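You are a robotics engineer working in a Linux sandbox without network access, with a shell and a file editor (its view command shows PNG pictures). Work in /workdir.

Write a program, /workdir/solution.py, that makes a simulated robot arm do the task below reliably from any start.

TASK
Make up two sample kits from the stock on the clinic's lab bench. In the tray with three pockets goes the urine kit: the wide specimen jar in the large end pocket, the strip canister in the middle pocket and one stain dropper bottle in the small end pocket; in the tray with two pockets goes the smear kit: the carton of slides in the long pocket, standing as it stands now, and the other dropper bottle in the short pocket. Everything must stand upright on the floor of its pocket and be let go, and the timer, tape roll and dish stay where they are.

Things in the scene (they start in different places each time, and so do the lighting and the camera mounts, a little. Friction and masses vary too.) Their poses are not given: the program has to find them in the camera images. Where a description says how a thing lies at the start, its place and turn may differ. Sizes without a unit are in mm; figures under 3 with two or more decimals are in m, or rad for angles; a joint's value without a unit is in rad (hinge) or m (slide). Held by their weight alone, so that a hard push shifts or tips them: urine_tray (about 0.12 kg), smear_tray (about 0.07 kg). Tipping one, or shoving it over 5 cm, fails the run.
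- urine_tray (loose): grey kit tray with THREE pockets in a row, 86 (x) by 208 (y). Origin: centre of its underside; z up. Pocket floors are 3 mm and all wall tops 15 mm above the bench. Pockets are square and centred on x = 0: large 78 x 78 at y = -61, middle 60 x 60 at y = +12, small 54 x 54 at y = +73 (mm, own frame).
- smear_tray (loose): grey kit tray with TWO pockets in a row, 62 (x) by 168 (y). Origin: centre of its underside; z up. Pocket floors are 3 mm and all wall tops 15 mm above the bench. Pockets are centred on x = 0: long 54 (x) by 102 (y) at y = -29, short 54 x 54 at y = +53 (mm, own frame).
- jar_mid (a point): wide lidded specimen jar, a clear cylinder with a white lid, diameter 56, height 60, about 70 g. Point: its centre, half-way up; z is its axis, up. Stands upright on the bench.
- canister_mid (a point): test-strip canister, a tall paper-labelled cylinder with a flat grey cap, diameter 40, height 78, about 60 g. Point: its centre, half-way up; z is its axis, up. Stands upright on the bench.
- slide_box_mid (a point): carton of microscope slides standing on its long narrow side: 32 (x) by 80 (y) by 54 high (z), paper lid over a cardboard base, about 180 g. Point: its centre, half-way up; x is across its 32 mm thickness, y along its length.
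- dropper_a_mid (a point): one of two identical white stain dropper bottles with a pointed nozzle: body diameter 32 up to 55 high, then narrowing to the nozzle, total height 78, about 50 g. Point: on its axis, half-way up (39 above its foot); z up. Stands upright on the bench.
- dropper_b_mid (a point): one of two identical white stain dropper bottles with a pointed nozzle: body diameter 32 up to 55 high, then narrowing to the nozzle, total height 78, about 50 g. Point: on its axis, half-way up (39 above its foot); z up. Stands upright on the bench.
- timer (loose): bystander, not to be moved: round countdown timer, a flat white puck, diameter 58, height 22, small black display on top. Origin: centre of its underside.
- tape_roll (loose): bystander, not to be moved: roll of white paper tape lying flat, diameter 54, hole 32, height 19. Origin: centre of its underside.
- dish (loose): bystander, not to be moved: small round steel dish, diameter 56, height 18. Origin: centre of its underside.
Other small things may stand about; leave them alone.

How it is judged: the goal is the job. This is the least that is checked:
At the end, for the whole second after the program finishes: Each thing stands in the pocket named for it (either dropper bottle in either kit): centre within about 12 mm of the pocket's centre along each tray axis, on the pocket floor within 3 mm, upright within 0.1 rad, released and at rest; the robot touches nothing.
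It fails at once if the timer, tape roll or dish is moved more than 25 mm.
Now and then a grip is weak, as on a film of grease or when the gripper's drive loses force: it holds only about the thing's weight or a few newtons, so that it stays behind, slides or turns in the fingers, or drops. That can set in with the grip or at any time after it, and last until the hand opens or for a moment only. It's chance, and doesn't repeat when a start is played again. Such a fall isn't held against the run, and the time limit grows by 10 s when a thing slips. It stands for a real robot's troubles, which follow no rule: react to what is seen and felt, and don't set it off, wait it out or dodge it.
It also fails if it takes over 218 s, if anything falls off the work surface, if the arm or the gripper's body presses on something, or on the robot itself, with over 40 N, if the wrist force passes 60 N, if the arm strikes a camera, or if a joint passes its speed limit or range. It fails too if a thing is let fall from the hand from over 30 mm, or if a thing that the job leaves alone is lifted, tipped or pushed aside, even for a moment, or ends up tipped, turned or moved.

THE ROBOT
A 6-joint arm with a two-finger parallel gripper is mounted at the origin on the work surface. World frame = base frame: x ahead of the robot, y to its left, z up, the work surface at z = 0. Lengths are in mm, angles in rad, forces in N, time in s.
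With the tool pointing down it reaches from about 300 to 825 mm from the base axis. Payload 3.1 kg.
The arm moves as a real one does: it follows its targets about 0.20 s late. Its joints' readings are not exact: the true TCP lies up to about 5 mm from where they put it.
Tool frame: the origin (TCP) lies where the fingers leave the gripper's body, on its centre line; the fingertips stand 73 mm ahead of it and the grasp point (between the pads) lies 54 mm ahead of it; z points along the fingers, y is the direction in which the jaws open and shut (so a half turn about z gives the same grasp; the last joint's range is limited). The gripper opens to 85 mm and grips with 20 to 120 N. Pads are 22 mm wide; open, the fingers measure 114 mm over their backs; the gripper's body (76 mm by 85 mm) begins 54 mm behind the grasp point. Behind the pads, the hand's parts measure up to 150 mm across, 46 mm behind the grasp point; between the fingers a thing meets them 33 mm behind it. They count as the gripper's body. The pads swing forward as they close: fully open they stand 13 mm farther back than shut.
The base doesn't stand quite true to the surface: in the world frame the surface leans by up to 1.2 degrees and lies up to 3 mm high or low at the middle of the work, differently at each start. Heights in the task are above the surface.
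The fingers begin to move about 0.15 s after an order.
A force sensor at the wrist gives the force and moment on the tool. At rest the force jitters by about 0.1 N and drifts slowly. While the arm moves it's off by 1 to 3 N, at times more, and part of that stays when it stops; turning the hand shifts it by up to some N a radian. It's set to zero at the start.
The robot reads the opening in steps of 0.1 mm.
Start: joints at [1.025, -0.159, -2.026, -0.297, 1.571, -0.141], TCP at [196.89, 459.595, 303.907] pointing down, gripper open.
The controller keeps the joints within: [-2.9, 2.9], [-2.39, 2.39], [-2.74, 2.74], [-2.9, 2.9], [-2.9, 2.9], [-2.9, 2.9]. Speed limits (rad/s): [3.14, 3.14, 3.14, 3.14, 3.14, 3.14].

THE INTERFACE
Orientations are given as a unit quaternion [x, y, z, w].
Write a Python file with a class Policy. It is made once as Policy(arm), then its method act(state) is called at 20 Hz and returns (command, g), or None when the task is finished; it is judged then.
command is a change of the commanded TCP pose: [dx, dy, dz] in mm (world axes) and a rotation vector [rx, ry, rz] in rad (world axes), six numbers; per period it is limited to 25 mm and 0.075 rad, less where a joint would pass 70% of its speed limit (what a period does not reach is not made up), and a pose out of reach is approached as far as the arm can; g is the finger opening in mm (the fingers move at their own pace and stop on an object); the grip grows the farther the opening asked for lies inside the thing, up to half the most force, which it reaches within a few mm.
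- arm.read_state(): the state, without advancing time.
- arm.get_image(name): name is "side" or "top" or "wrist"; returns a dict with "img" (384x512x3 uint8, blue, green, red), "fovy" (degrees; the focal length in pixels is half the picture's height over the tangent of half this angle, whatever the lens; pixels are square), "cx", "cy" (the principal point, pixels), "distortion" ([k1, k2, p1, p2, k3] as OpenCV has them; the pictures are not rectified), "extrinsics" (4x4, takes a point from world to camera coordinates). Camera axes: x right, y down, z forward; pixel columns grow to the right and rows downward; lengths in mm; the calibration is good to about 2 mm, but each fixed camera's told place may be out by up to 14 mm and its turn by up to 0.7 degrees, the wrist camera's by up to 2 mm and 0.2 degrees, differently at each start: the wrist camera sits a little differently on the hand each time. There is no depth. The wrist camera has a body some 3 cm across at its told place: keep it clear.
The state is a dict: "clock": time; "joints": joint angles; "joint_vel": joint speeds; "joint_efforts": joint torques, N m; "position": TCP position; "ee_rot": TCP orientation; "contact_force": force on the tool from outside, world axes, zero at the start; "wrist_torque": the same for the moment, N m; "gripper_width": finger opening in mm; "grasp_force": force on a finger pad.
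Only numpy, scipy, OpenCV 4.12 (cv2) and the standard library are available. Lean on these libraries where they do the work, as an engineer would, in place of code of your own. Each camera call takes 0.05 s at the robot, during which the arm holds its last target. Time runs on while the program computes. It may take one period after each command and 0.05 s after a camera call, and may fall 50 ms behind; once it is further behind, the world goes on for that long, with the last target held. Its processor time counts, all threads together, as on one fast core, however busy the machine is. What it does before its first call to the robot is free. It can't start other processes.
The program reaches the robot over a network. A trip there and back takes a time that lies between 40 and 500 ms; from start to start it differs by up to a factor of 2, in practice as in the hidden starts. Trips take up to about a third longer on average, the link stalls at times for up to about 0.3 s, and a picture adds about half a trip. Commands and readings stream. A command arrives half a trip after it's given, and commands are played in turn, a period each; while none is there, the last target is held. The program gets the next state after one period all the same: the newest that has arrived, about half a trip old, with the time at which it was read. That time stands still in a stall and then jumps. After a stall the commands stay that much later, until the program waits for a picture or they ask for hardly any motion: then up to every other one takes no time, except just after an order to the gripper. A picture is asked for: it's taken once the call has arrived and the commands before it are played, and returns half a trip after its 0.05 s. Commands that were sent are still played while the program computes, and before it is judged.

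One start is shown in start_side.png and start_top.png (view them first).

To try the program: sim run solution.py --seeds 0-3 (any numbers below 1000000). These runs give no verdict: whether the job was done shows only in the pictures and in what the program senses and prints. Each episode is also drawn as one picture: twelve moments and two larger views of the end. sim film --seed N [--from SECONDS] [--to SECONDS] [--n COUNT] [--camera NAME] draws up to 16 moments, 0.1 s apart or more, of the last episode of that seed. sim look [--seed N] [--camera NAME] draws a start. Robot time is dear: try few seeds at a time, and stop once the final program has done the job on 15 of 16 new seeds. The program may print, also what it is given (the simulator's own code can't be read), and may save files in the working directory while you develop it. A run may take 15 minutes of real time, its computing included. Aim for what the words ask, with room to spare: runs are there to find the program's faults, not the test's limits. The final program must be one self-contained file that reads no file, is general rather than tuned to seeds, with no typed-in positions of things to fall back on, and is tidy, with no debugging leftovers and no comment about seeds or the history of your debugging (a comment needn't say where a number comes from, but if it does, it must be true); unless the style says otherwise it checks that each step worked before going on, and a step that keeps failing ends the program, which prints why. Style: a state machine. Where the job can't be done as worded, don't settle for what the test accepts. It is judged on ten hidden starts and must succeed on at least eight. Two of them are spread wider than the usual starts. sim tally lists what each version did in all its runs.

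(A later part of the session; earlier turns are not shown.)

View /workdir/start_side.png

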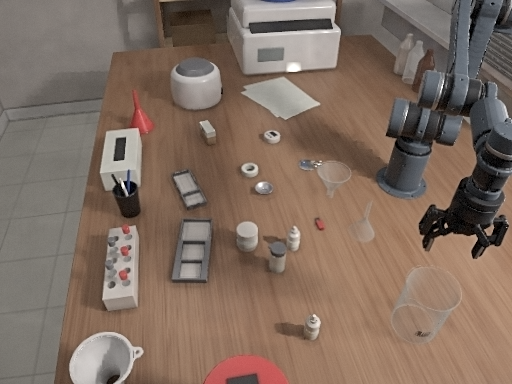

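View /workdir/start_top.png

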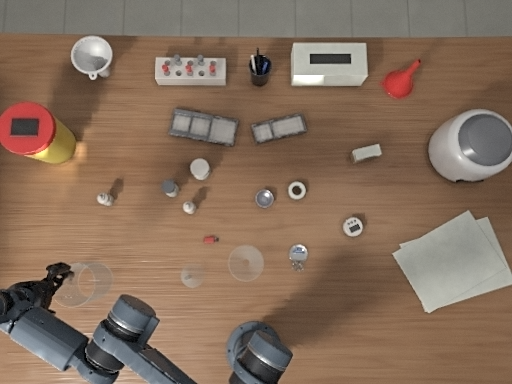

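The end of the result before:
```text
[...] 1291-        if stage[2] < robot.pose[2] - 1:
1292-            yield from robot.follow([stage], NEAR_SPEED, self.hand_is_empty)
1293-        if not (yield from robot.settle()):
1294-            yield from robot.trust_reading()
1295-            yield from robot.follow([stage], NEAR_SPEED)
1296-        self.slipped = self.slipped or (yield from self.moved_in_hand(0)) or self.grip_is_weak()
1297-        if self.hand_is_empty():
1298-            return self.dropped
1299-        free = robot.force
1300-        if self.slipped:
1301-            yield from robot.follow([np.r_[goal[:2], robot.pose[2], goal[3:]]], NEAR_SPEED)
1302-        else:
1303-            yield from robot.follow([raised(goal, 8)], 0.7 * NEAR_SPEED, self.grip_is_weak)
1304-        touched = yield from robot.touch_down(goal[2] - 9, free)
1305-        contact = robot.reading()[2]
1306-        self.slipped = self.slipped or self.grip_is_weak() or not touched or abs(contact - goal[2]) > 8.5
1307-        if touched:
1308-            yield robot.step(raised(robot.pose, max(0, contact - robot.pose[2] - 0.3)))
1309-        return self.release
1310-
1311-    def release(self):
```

```bash
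cd /workdir && python3 -m pyflakes solution.py 2>/dev/null; sim run solution.py --seeds 100-103 2>&1 | tail -40
```

```text
seed 100: ran (104.74 s, 2.88 s of it while the program computed)
  peaks (forces smoothed over 0.04 s; joint_speed as a share of its limit): {'wrist_N': 21.72, 'joint_speed': 0.45}
  printed:
    Both kits are made up.
seed 101: ran (116.54 s, 3.05 s of it while the program computed)
  peaks (forces smoothed over 0.04 s; joint_speed as a share of its limit): {'wrist_N': 20.73, 'joint_speed': 0.5}
  printed:
    77 s: the dropper was not gripped firmly
    Both kits are made up.
seed 102: ran (118.67 s, 3.28 s of it while the program computed)
  peaks (forces smoothed over 0.04 s; joint_speed as a share of its limit): {'wrist_N': 28.03, 'joint_speed': 0.49}
  printed:
    Both kits are made up.
seed 103: ran (116.86 s, 3.23 s of it while the program computed)
  peaks (forces smoothed over 0.04 s; joint_speed as a share of its limit): {'wrist_N': 18.54, 'joint_speed': 0.43}
  printed:
    24 s: the dropper was not gripped firmly
    94 s: the dropper was not gripped firmly
    99 s: the dropper was not gripped firmly
    Both kits are made up.
seed 100 drawn, picture: /workdir/pics/film_30_100.png
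seed 101 drawn, picture: /workdir/pics/film_30_101.png
seed 102 drawn, picture: /workdir/pics/film_30_102.png
seed 103 drawn, picture: /workdir/pics/film_30_103.png
4 run
```

```bash
cd /workdir && cat > ends.py <<'E'
import sys,glob,cv2,numpy as np,os
rows=[]
for s in sys.argv[1:]:
    f=max(glob.glob(f'pics/film_*_{s}.png'),key=os.path.getmtime); im=cv2.imread(f)
    w=im[675:,:600]; t=cv2.resize(im[740:1010,700:1150],(750,450),interpolation=cv2.INTER_CUBIC)
    r=np.hstack([w[:,80:520],t]); cv2.putText(r,s,(450,30),0,1,(0,255,255),2); rows.append(r)
cv2.imwrite('m.png',np.vstack(rows))
E
python3 ends.py 100 101 102 103
```

View /workdir/m.png

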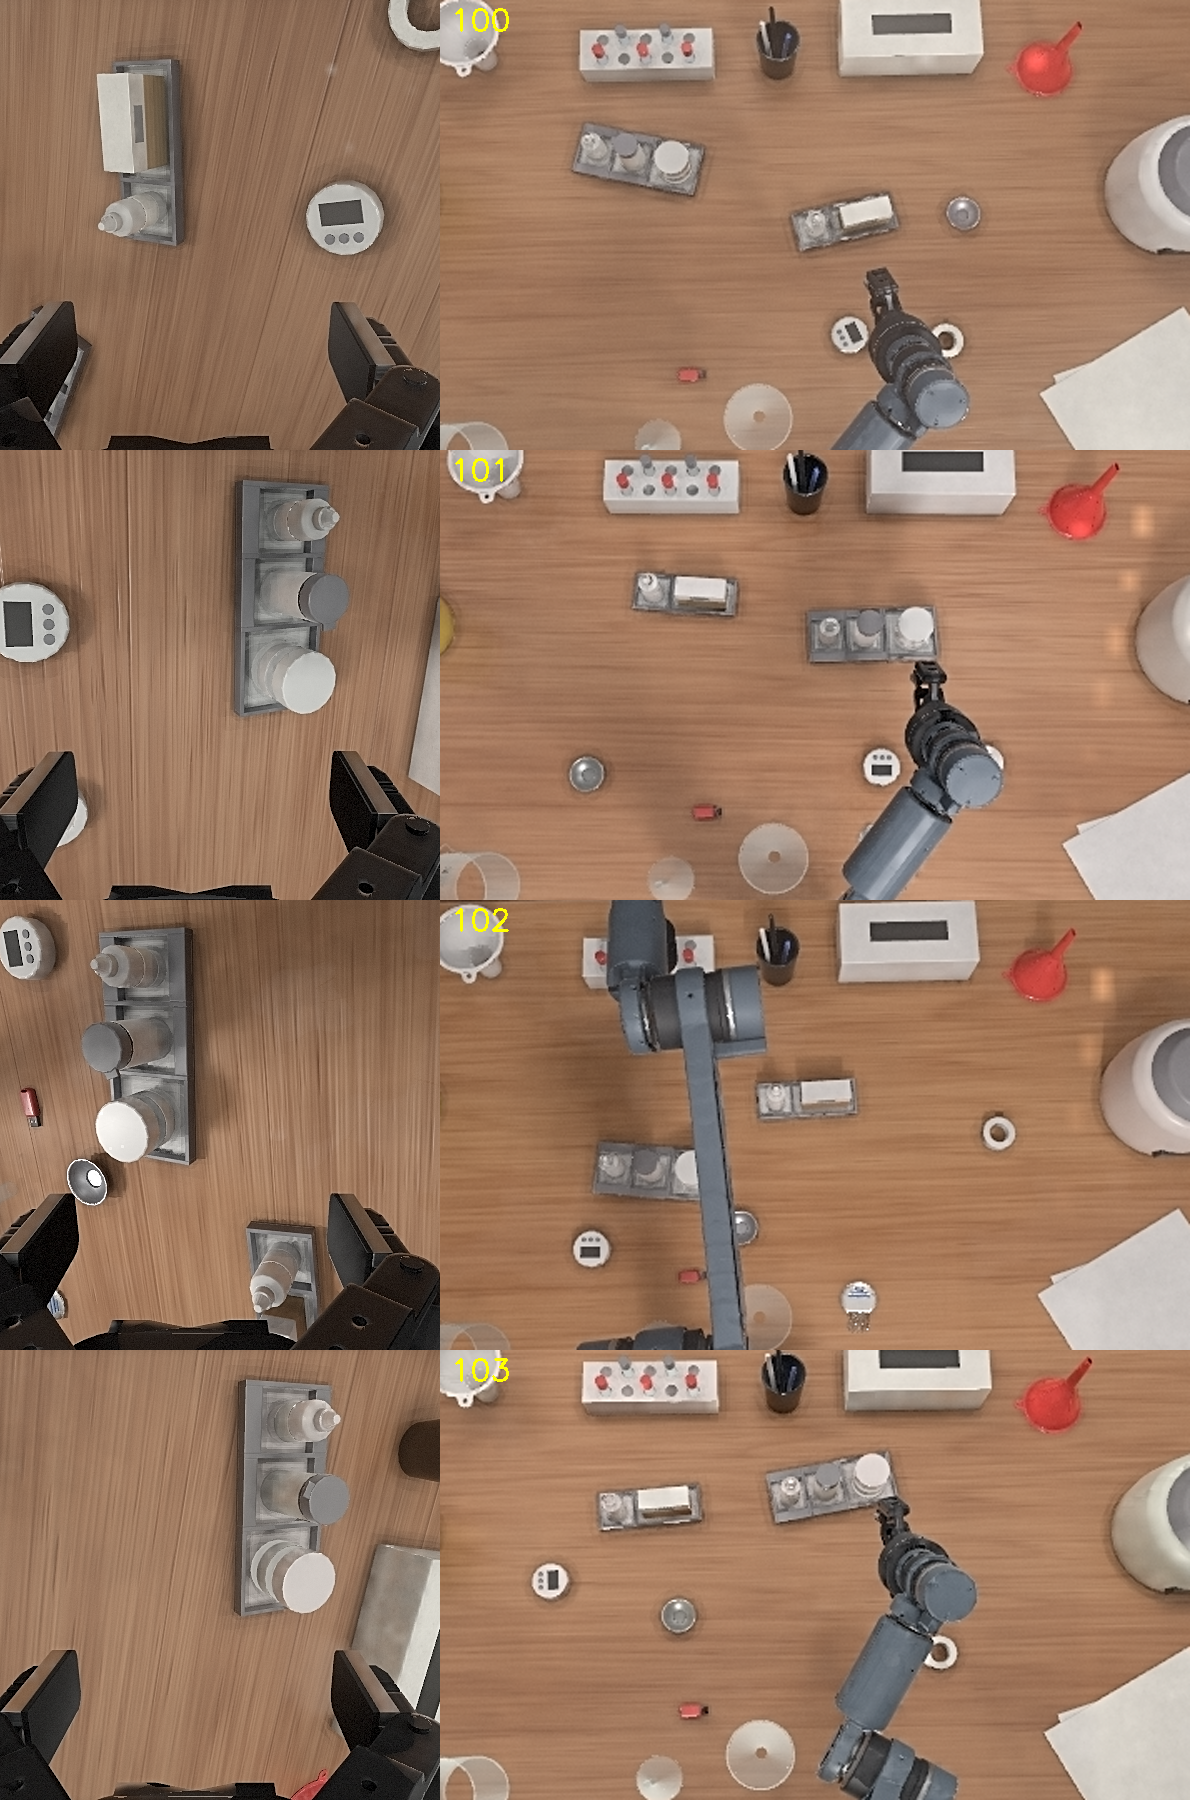

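```bash
cd /workdir && python3 - <<'E'
import pickle,glob,numpy as np
for f in sorted(glob.glob('data/r_*'))[-22:]:
    rec,log,th=pickle.load(open(f,'rb'))
    print(f[-10:-4],' '.join('%.1f/%.0f'%(r['st']['gripper_width'],r['st']['grasp_force']) for r in rec if r['tag']=='grip'))
E
```

```text
572499 30.9/60 38.9/60 54.9/64 29.9/59 29.9/60
574108 31.3/15 29.9/60 54.9/63 29.9/59 30.9/60
860293 30.0/60 29.6/60 30.0/60 30.9/60 31.5/29 38.9/61 54.9/63 29.9/60
935730 30.0/59 29.8/62 30.0/60 30.0/60 30.2/59 54.9/63 30.9/60 44.1/0 30.9/60 39.8/5 38.9/60 38.9/60
292947 38.9/60 55.0/63 30.9/60 30.2/59 30.0/60
298820 38.9/60 38.9/60 30.9/60 30.2/60 54.9/64 30.2/59
299204 30.0/60 30.0/60 54.9/64 30.9/60 39.8/9 38.9/61
313701 54.9/64 38.9/60 31.8/3 30.0/60 31.7/4 30.0/60 30.9/60
610348 30.9/60 30.9/60 30.9/60 30.0/59 54.9/63 54.3/66 54.9/64 38.9/60 30.0/60
234095 53.0/45 52.6/63 31.2/59 31.1/60 30.0/60 31.6/10 31.6/8 30.0/60 54.9/64 38.9/61 38.1/60 54.9/64 54.9/64
250428 53.0/45 52.6/63 31.2/59 31.1/60 30.0/60 31.6/10 31.6/8 30.0/60 54.9/64 38.9/61 38.1/60 54.9/64 54.9/64 38.9/61
381278 30.2/60 54.9/64 30.9/60 30.2/60 39.8/9 38.9/60
801846 54.9/64 30.0/60 38.9/60 29.9/60 30.9/60
830356 30.9/60 30.0/60 30.0/60 38.9/60 54.9/64
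014939 30.9/60 39.5/23 38.9/60 30.0/60 54.9/64 30.0/60
017952 31.1/60 30.2/60 54.9/63 38.9/60 30.2/59
410274 30.0/60 30.0/61 30.0/60 29.9/60 30.0/60 54.9/63 54.9/63 54.9/63 30.9/60 51.6/63 38.9/60 30.0/60 30.0/60
758605 54.9/63 38.9/60 39.4/24 38.9/60 30.0/60 29.8/61 30.0/60 30.9/60 30.0/60
```

```bash
cd /workdir && sim run solution.py --seeds 104-107 2>&1 | grep -v drawn; python3 ends.py 104 105 106 107
```

View /workdir/m.png

```text
seed 104: ran (107.39 s, 3.3 s of it while the program computed)
  peaks (forces smoothed over 0.04 s; joint_speed as a share of its limit): {'wrist_N': 12.56, 'joint_speed': 0.42}
  printed:
    42 s: the canister was not gripped firmly
    Both kits are made up.
seed 105: ran (127.46 s, 3.51 s of it while the program computed)
  peaks (forces smoothed over 0.04 s; joint_speed as a share of its limit): {'wrist_N': 20.83, 'joint_speed': 0.48}
  printed:
    40 s: the jar was not gripped firmly
    62 s: the dropper was not gripped firmly
    103 s: the canister was not gripped firmly
    Both kits are made up.
seed 106: ran (120.23 s, 4.18 s of it while the program computed)
  peaks (forces smoothed over 0.04 s; joint_speed as a share of its limit): {'wrist_N': 21.45, 'joint_speed': 0.48}
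  printed:
    Both kits are made up.
seed 107: ran (111.76 s, 3.12 s of it while the program computed)
  peaks (forces smoothed over 0.04 s; joint_speed as a share of its limit): {'wrist_N': 14.77, 'joint_speed': 0.4}
  printed:
    92 s: the dropper was not gripped firmly
    Both kits are made up.
4 run
```

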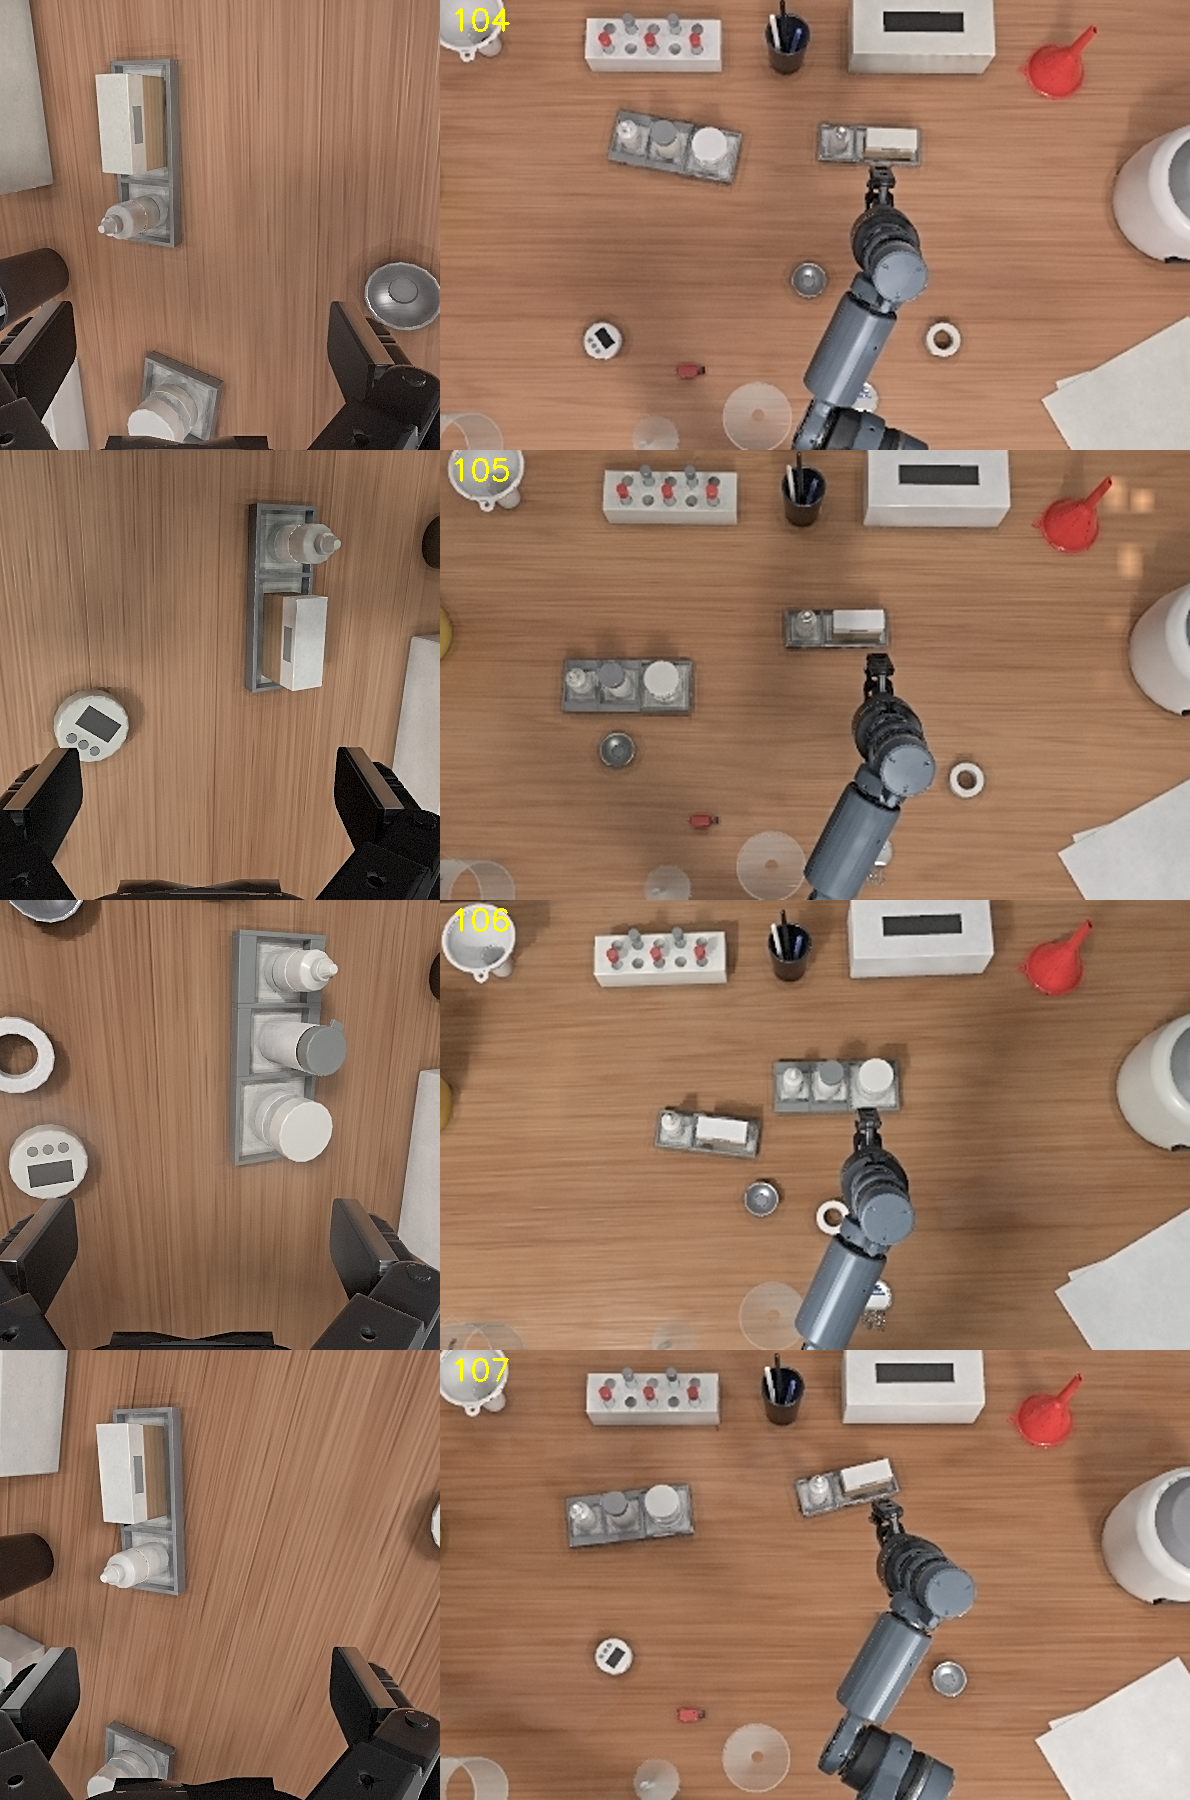

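```bash
cd /workdir && sim run solution.py --seeds 108-111 2>&1 | grep -v drawn; python3 ends.py 108 109 110 111
```

View /workdir/m.png

```text
seed 108: ran (106.19 s, 2.83 s of it while the program computed)
  peaks (forces smoothed over 0.04 s; joint_speed as a share of its limit): {'wrist_N': 18.58, 'joint_speed': 0.48}
  printed:
    21 s: the jar was not gripped firmly
    Both kits are made up.
seed 109: ran (118.77 s, 3.21 s of it while the program computed)
  peaks (forces smoothed over 0.04 s; joint_speed as a share of its limit): {'wrist_N': 17.96, 'joint_speed': 0.37}
  printed:
    97 s: the dropper was not gripped firmly
    Both kits are made up.
seed 110: ran (99.89 s, 2.94 s of it while the program computed)
  peaks (forces smoothed over 0.04 s; joint_speed as a share of its limit): {'wrist_N': 14.33, 'joint_speed': 0.4}
  printed:
    Both kits are made up.
seed 111: ran (99.92 s, 3.31 s of it while the program computed)
  peaks (forces smoothed over 0.04 s; joint_speed as a share of its limit): {'wrist_N': 15.42, 'joint_speed': 0.4}
  printed:
    Both kits are made up.
4 run
```

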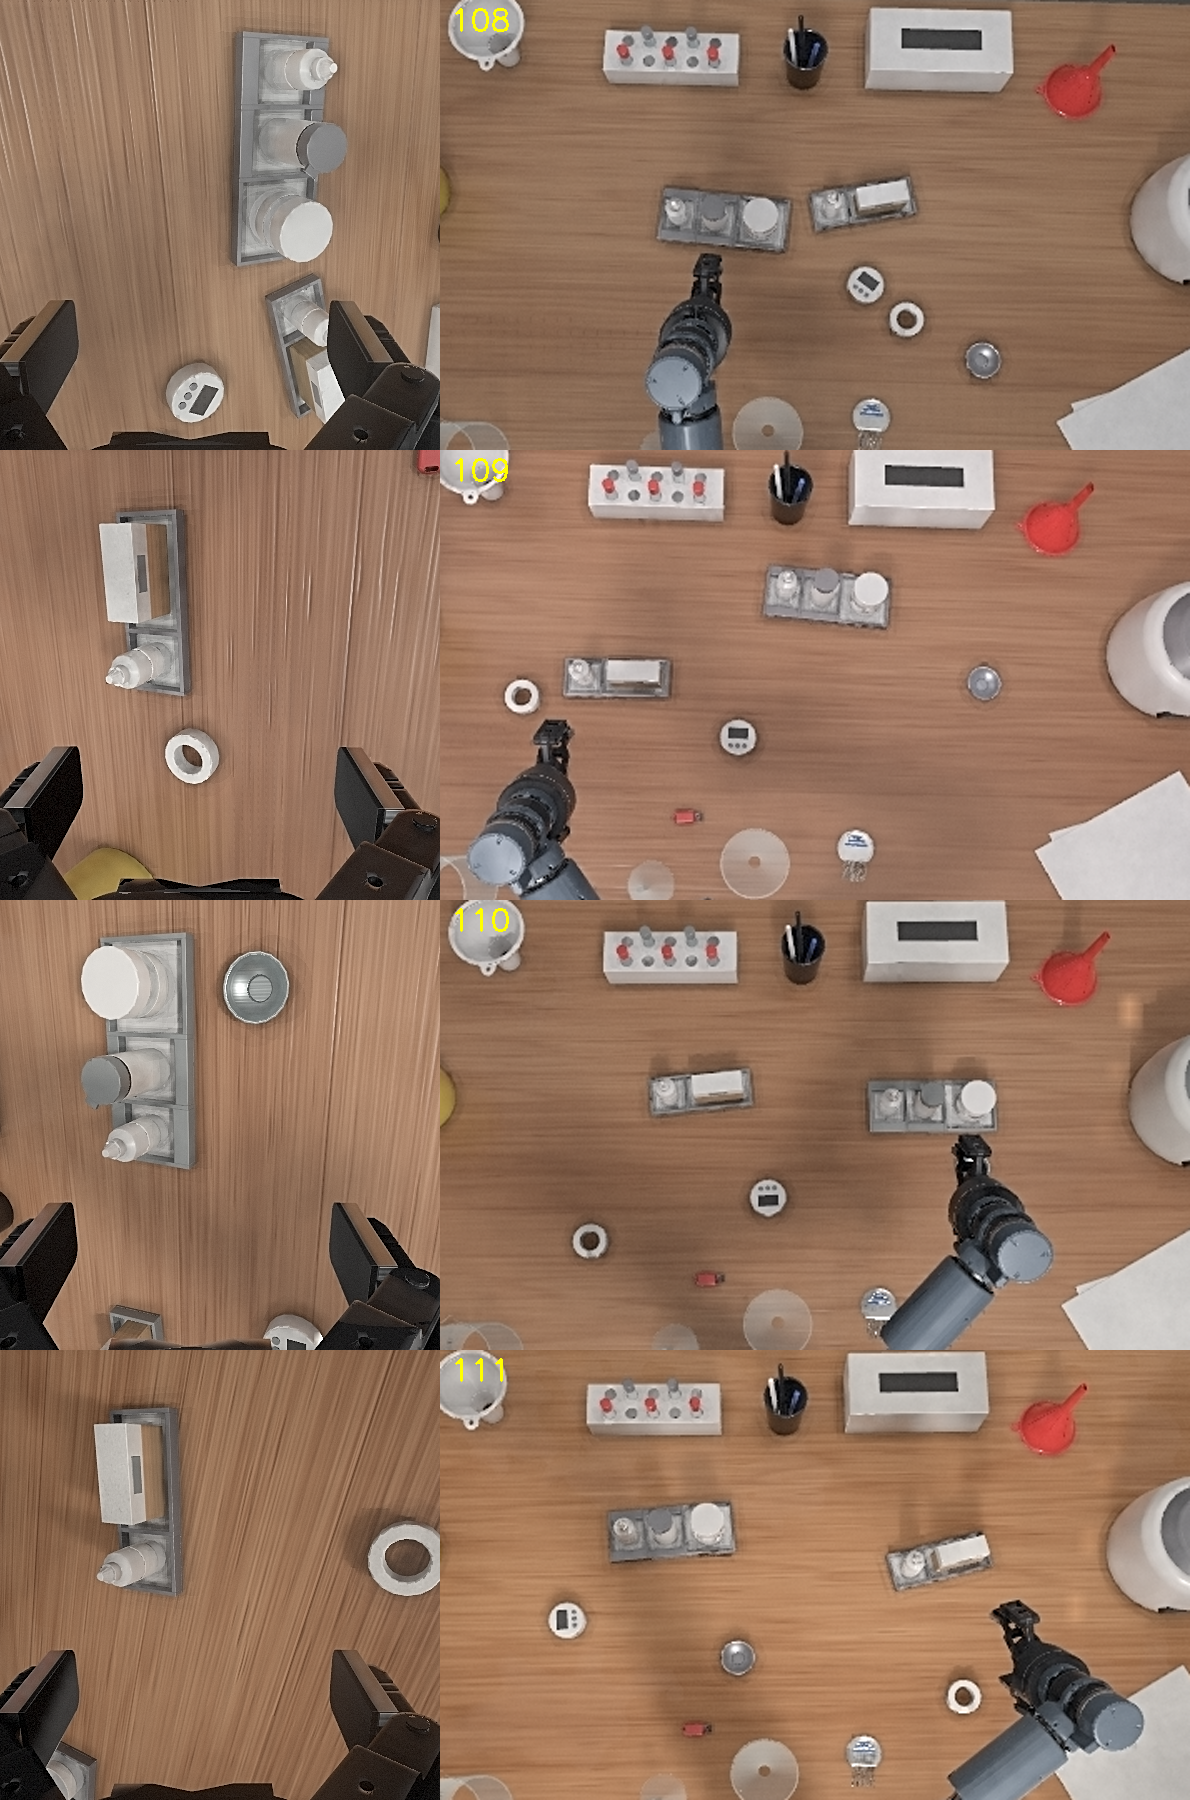

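```bash
cd /workdir && sim run solution.py --seeds 112-115 2>&1 | grep -v drawn; python3 ends.py 112 113 114 115; sim tally | tail -5; grep -nE "seed|open\(|pickle|TODO|debug" solution.py; grep -n "print(" solution.py
```

View /workdir/m.png

```text
seed 112: ran (113.91 s, 2.97 s of it while the program computed)
  peaks (forces smoothed over 0.04 s; joint_speed as a share of its limit): {'wrist_N': 22.66, 'joint_speed': 0.43}
  printed:
    Both kits are made up.
seed 113: ran (120.2 s, 3.1 s of it while the program computed)
  peaks (forces smoothed over 0.04 s; joint_speed as a share of its limit): {'wrist_N': 18.73, 'joint_speed': 0.45}
  printed:
    24 s: the dropper was not gripped firmly
    100 s: the dropper was not gripped firmly
    Both kits are made up.
seed 114: ran (149.0 s, 4.59 s of it while the program computed)
  peaks (forces smoothed over 0.04 s; joint_speed as a share of its limit): {'wrist_N': 18.44, 'joint_speed': 0.51}
  printed:
    25 s: the canister was not gripped firmly
    31 s: the canister is loose in the fingers
    50 s: the canister is loose in the fingers
    Both kits are made up.
seed 115: ran (109.47 s, 2.74 s of it while the program computed)
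  peaks (forces smoothed over 0.04 s; joint_speed as a share of its limit): {'wrist_N': 20.79, 'joint_speed': 0.41}
  printed:
    36 s: the jar was not gripped firmly
    Both kits are made up.
4 run
version 12, probe.py: 2 runs, on seeds 514,543; peak wrist force 25 N, highest fall 0 mm, largest shift of a thing to be left alone 0 mm
version 13, probe.py: 2 runs, on seeds 30,514; peak wrist force 19 N, highest fall 0 mm, largest shift of a thing to be left alone 0 mm
version 14, probe.py: 1 runs, on seeds 31; peak wrist force 19 N, highest fall 30 mm, largest shift of a thing to be left alone 0 mm
version 15, probe.py: 1 runs, on seeds 32; peak wrist force 40 N, highest fall 27 mm, largest shift of a thing to be left alone 0 mm
version 16, solution.py as it stands: 16 runs, on seeds 100-115; peak wrist force 28 N, highest fall 0 mm, largest shift of a thing to be left alone 0 mm
991:            print("Both kits are made up.")
993:            print(f"Stopped: {why}")
1000:        print(f"{self.robot.state['clock']:.0f} s: the {self.job.thing.kind.name} {why}")
```

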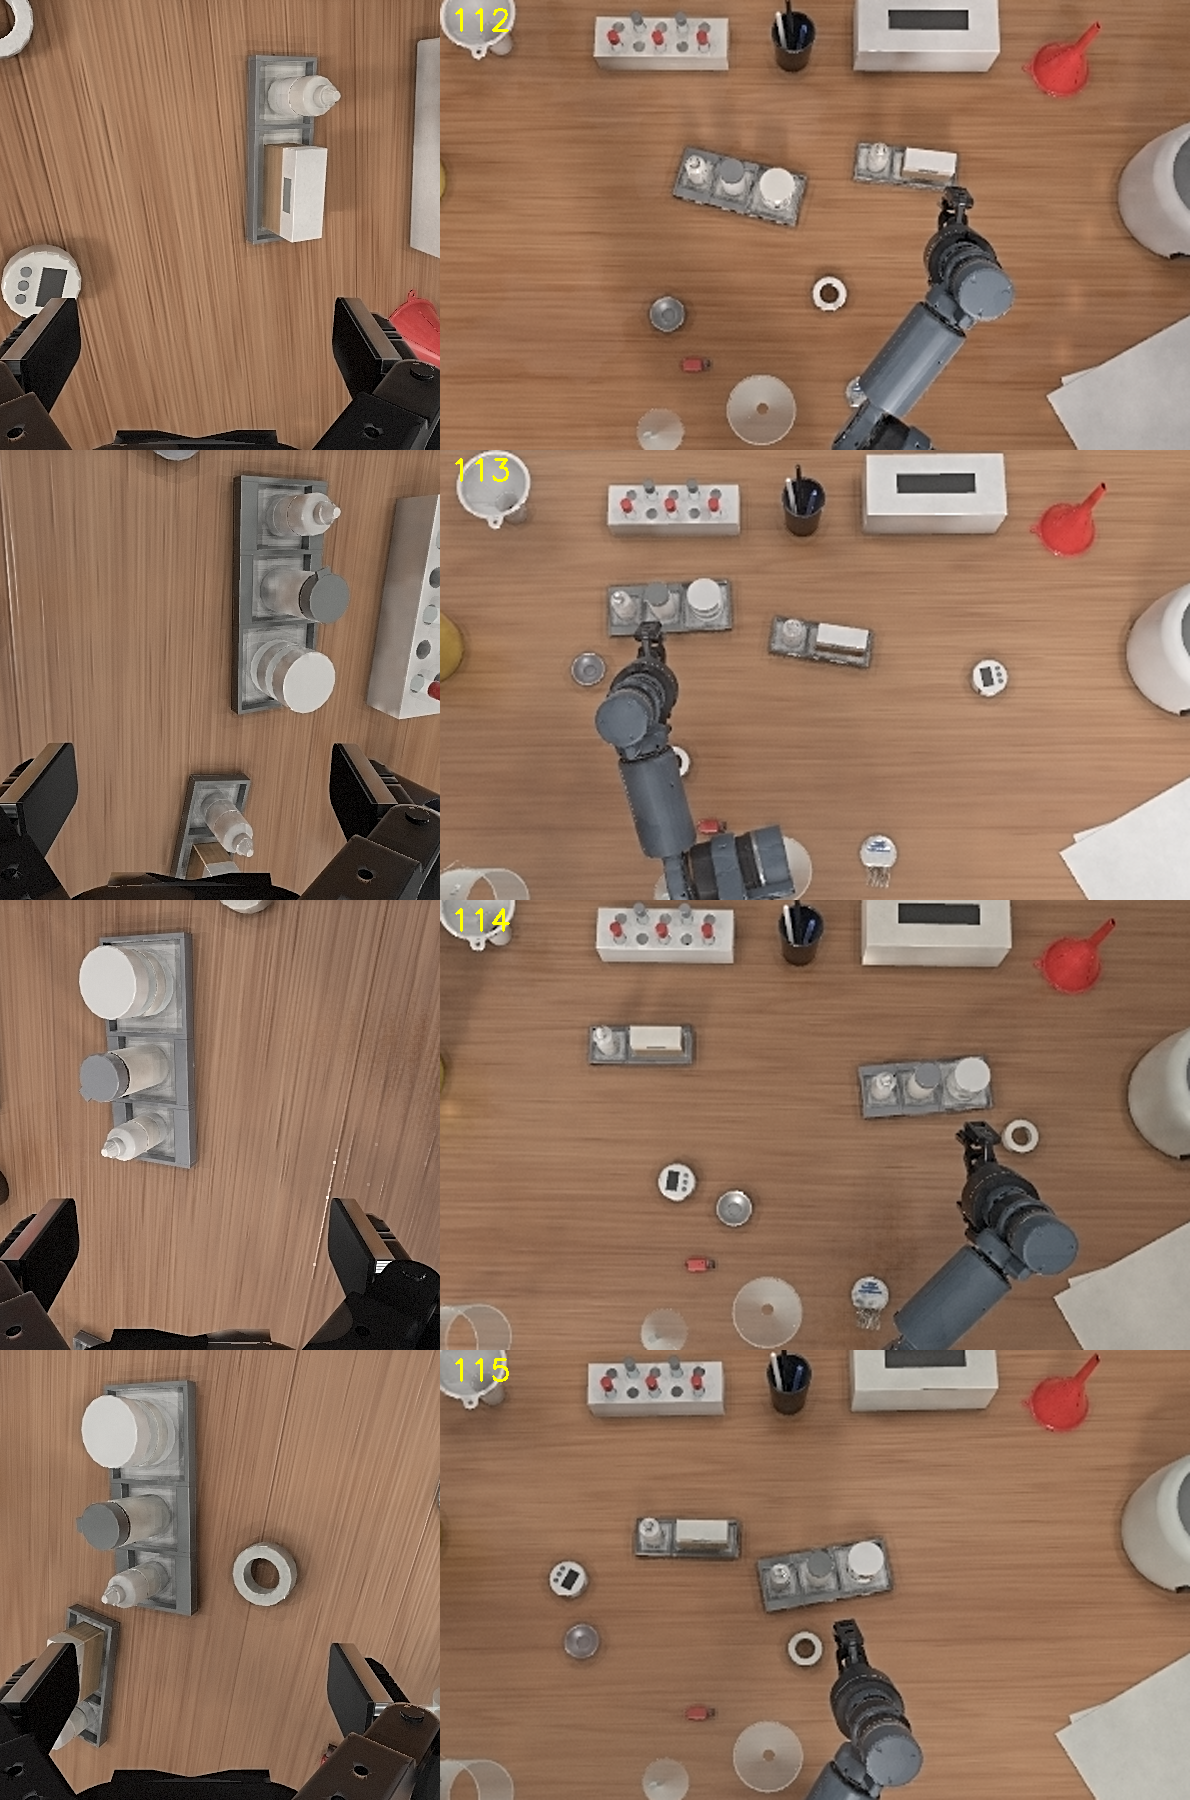

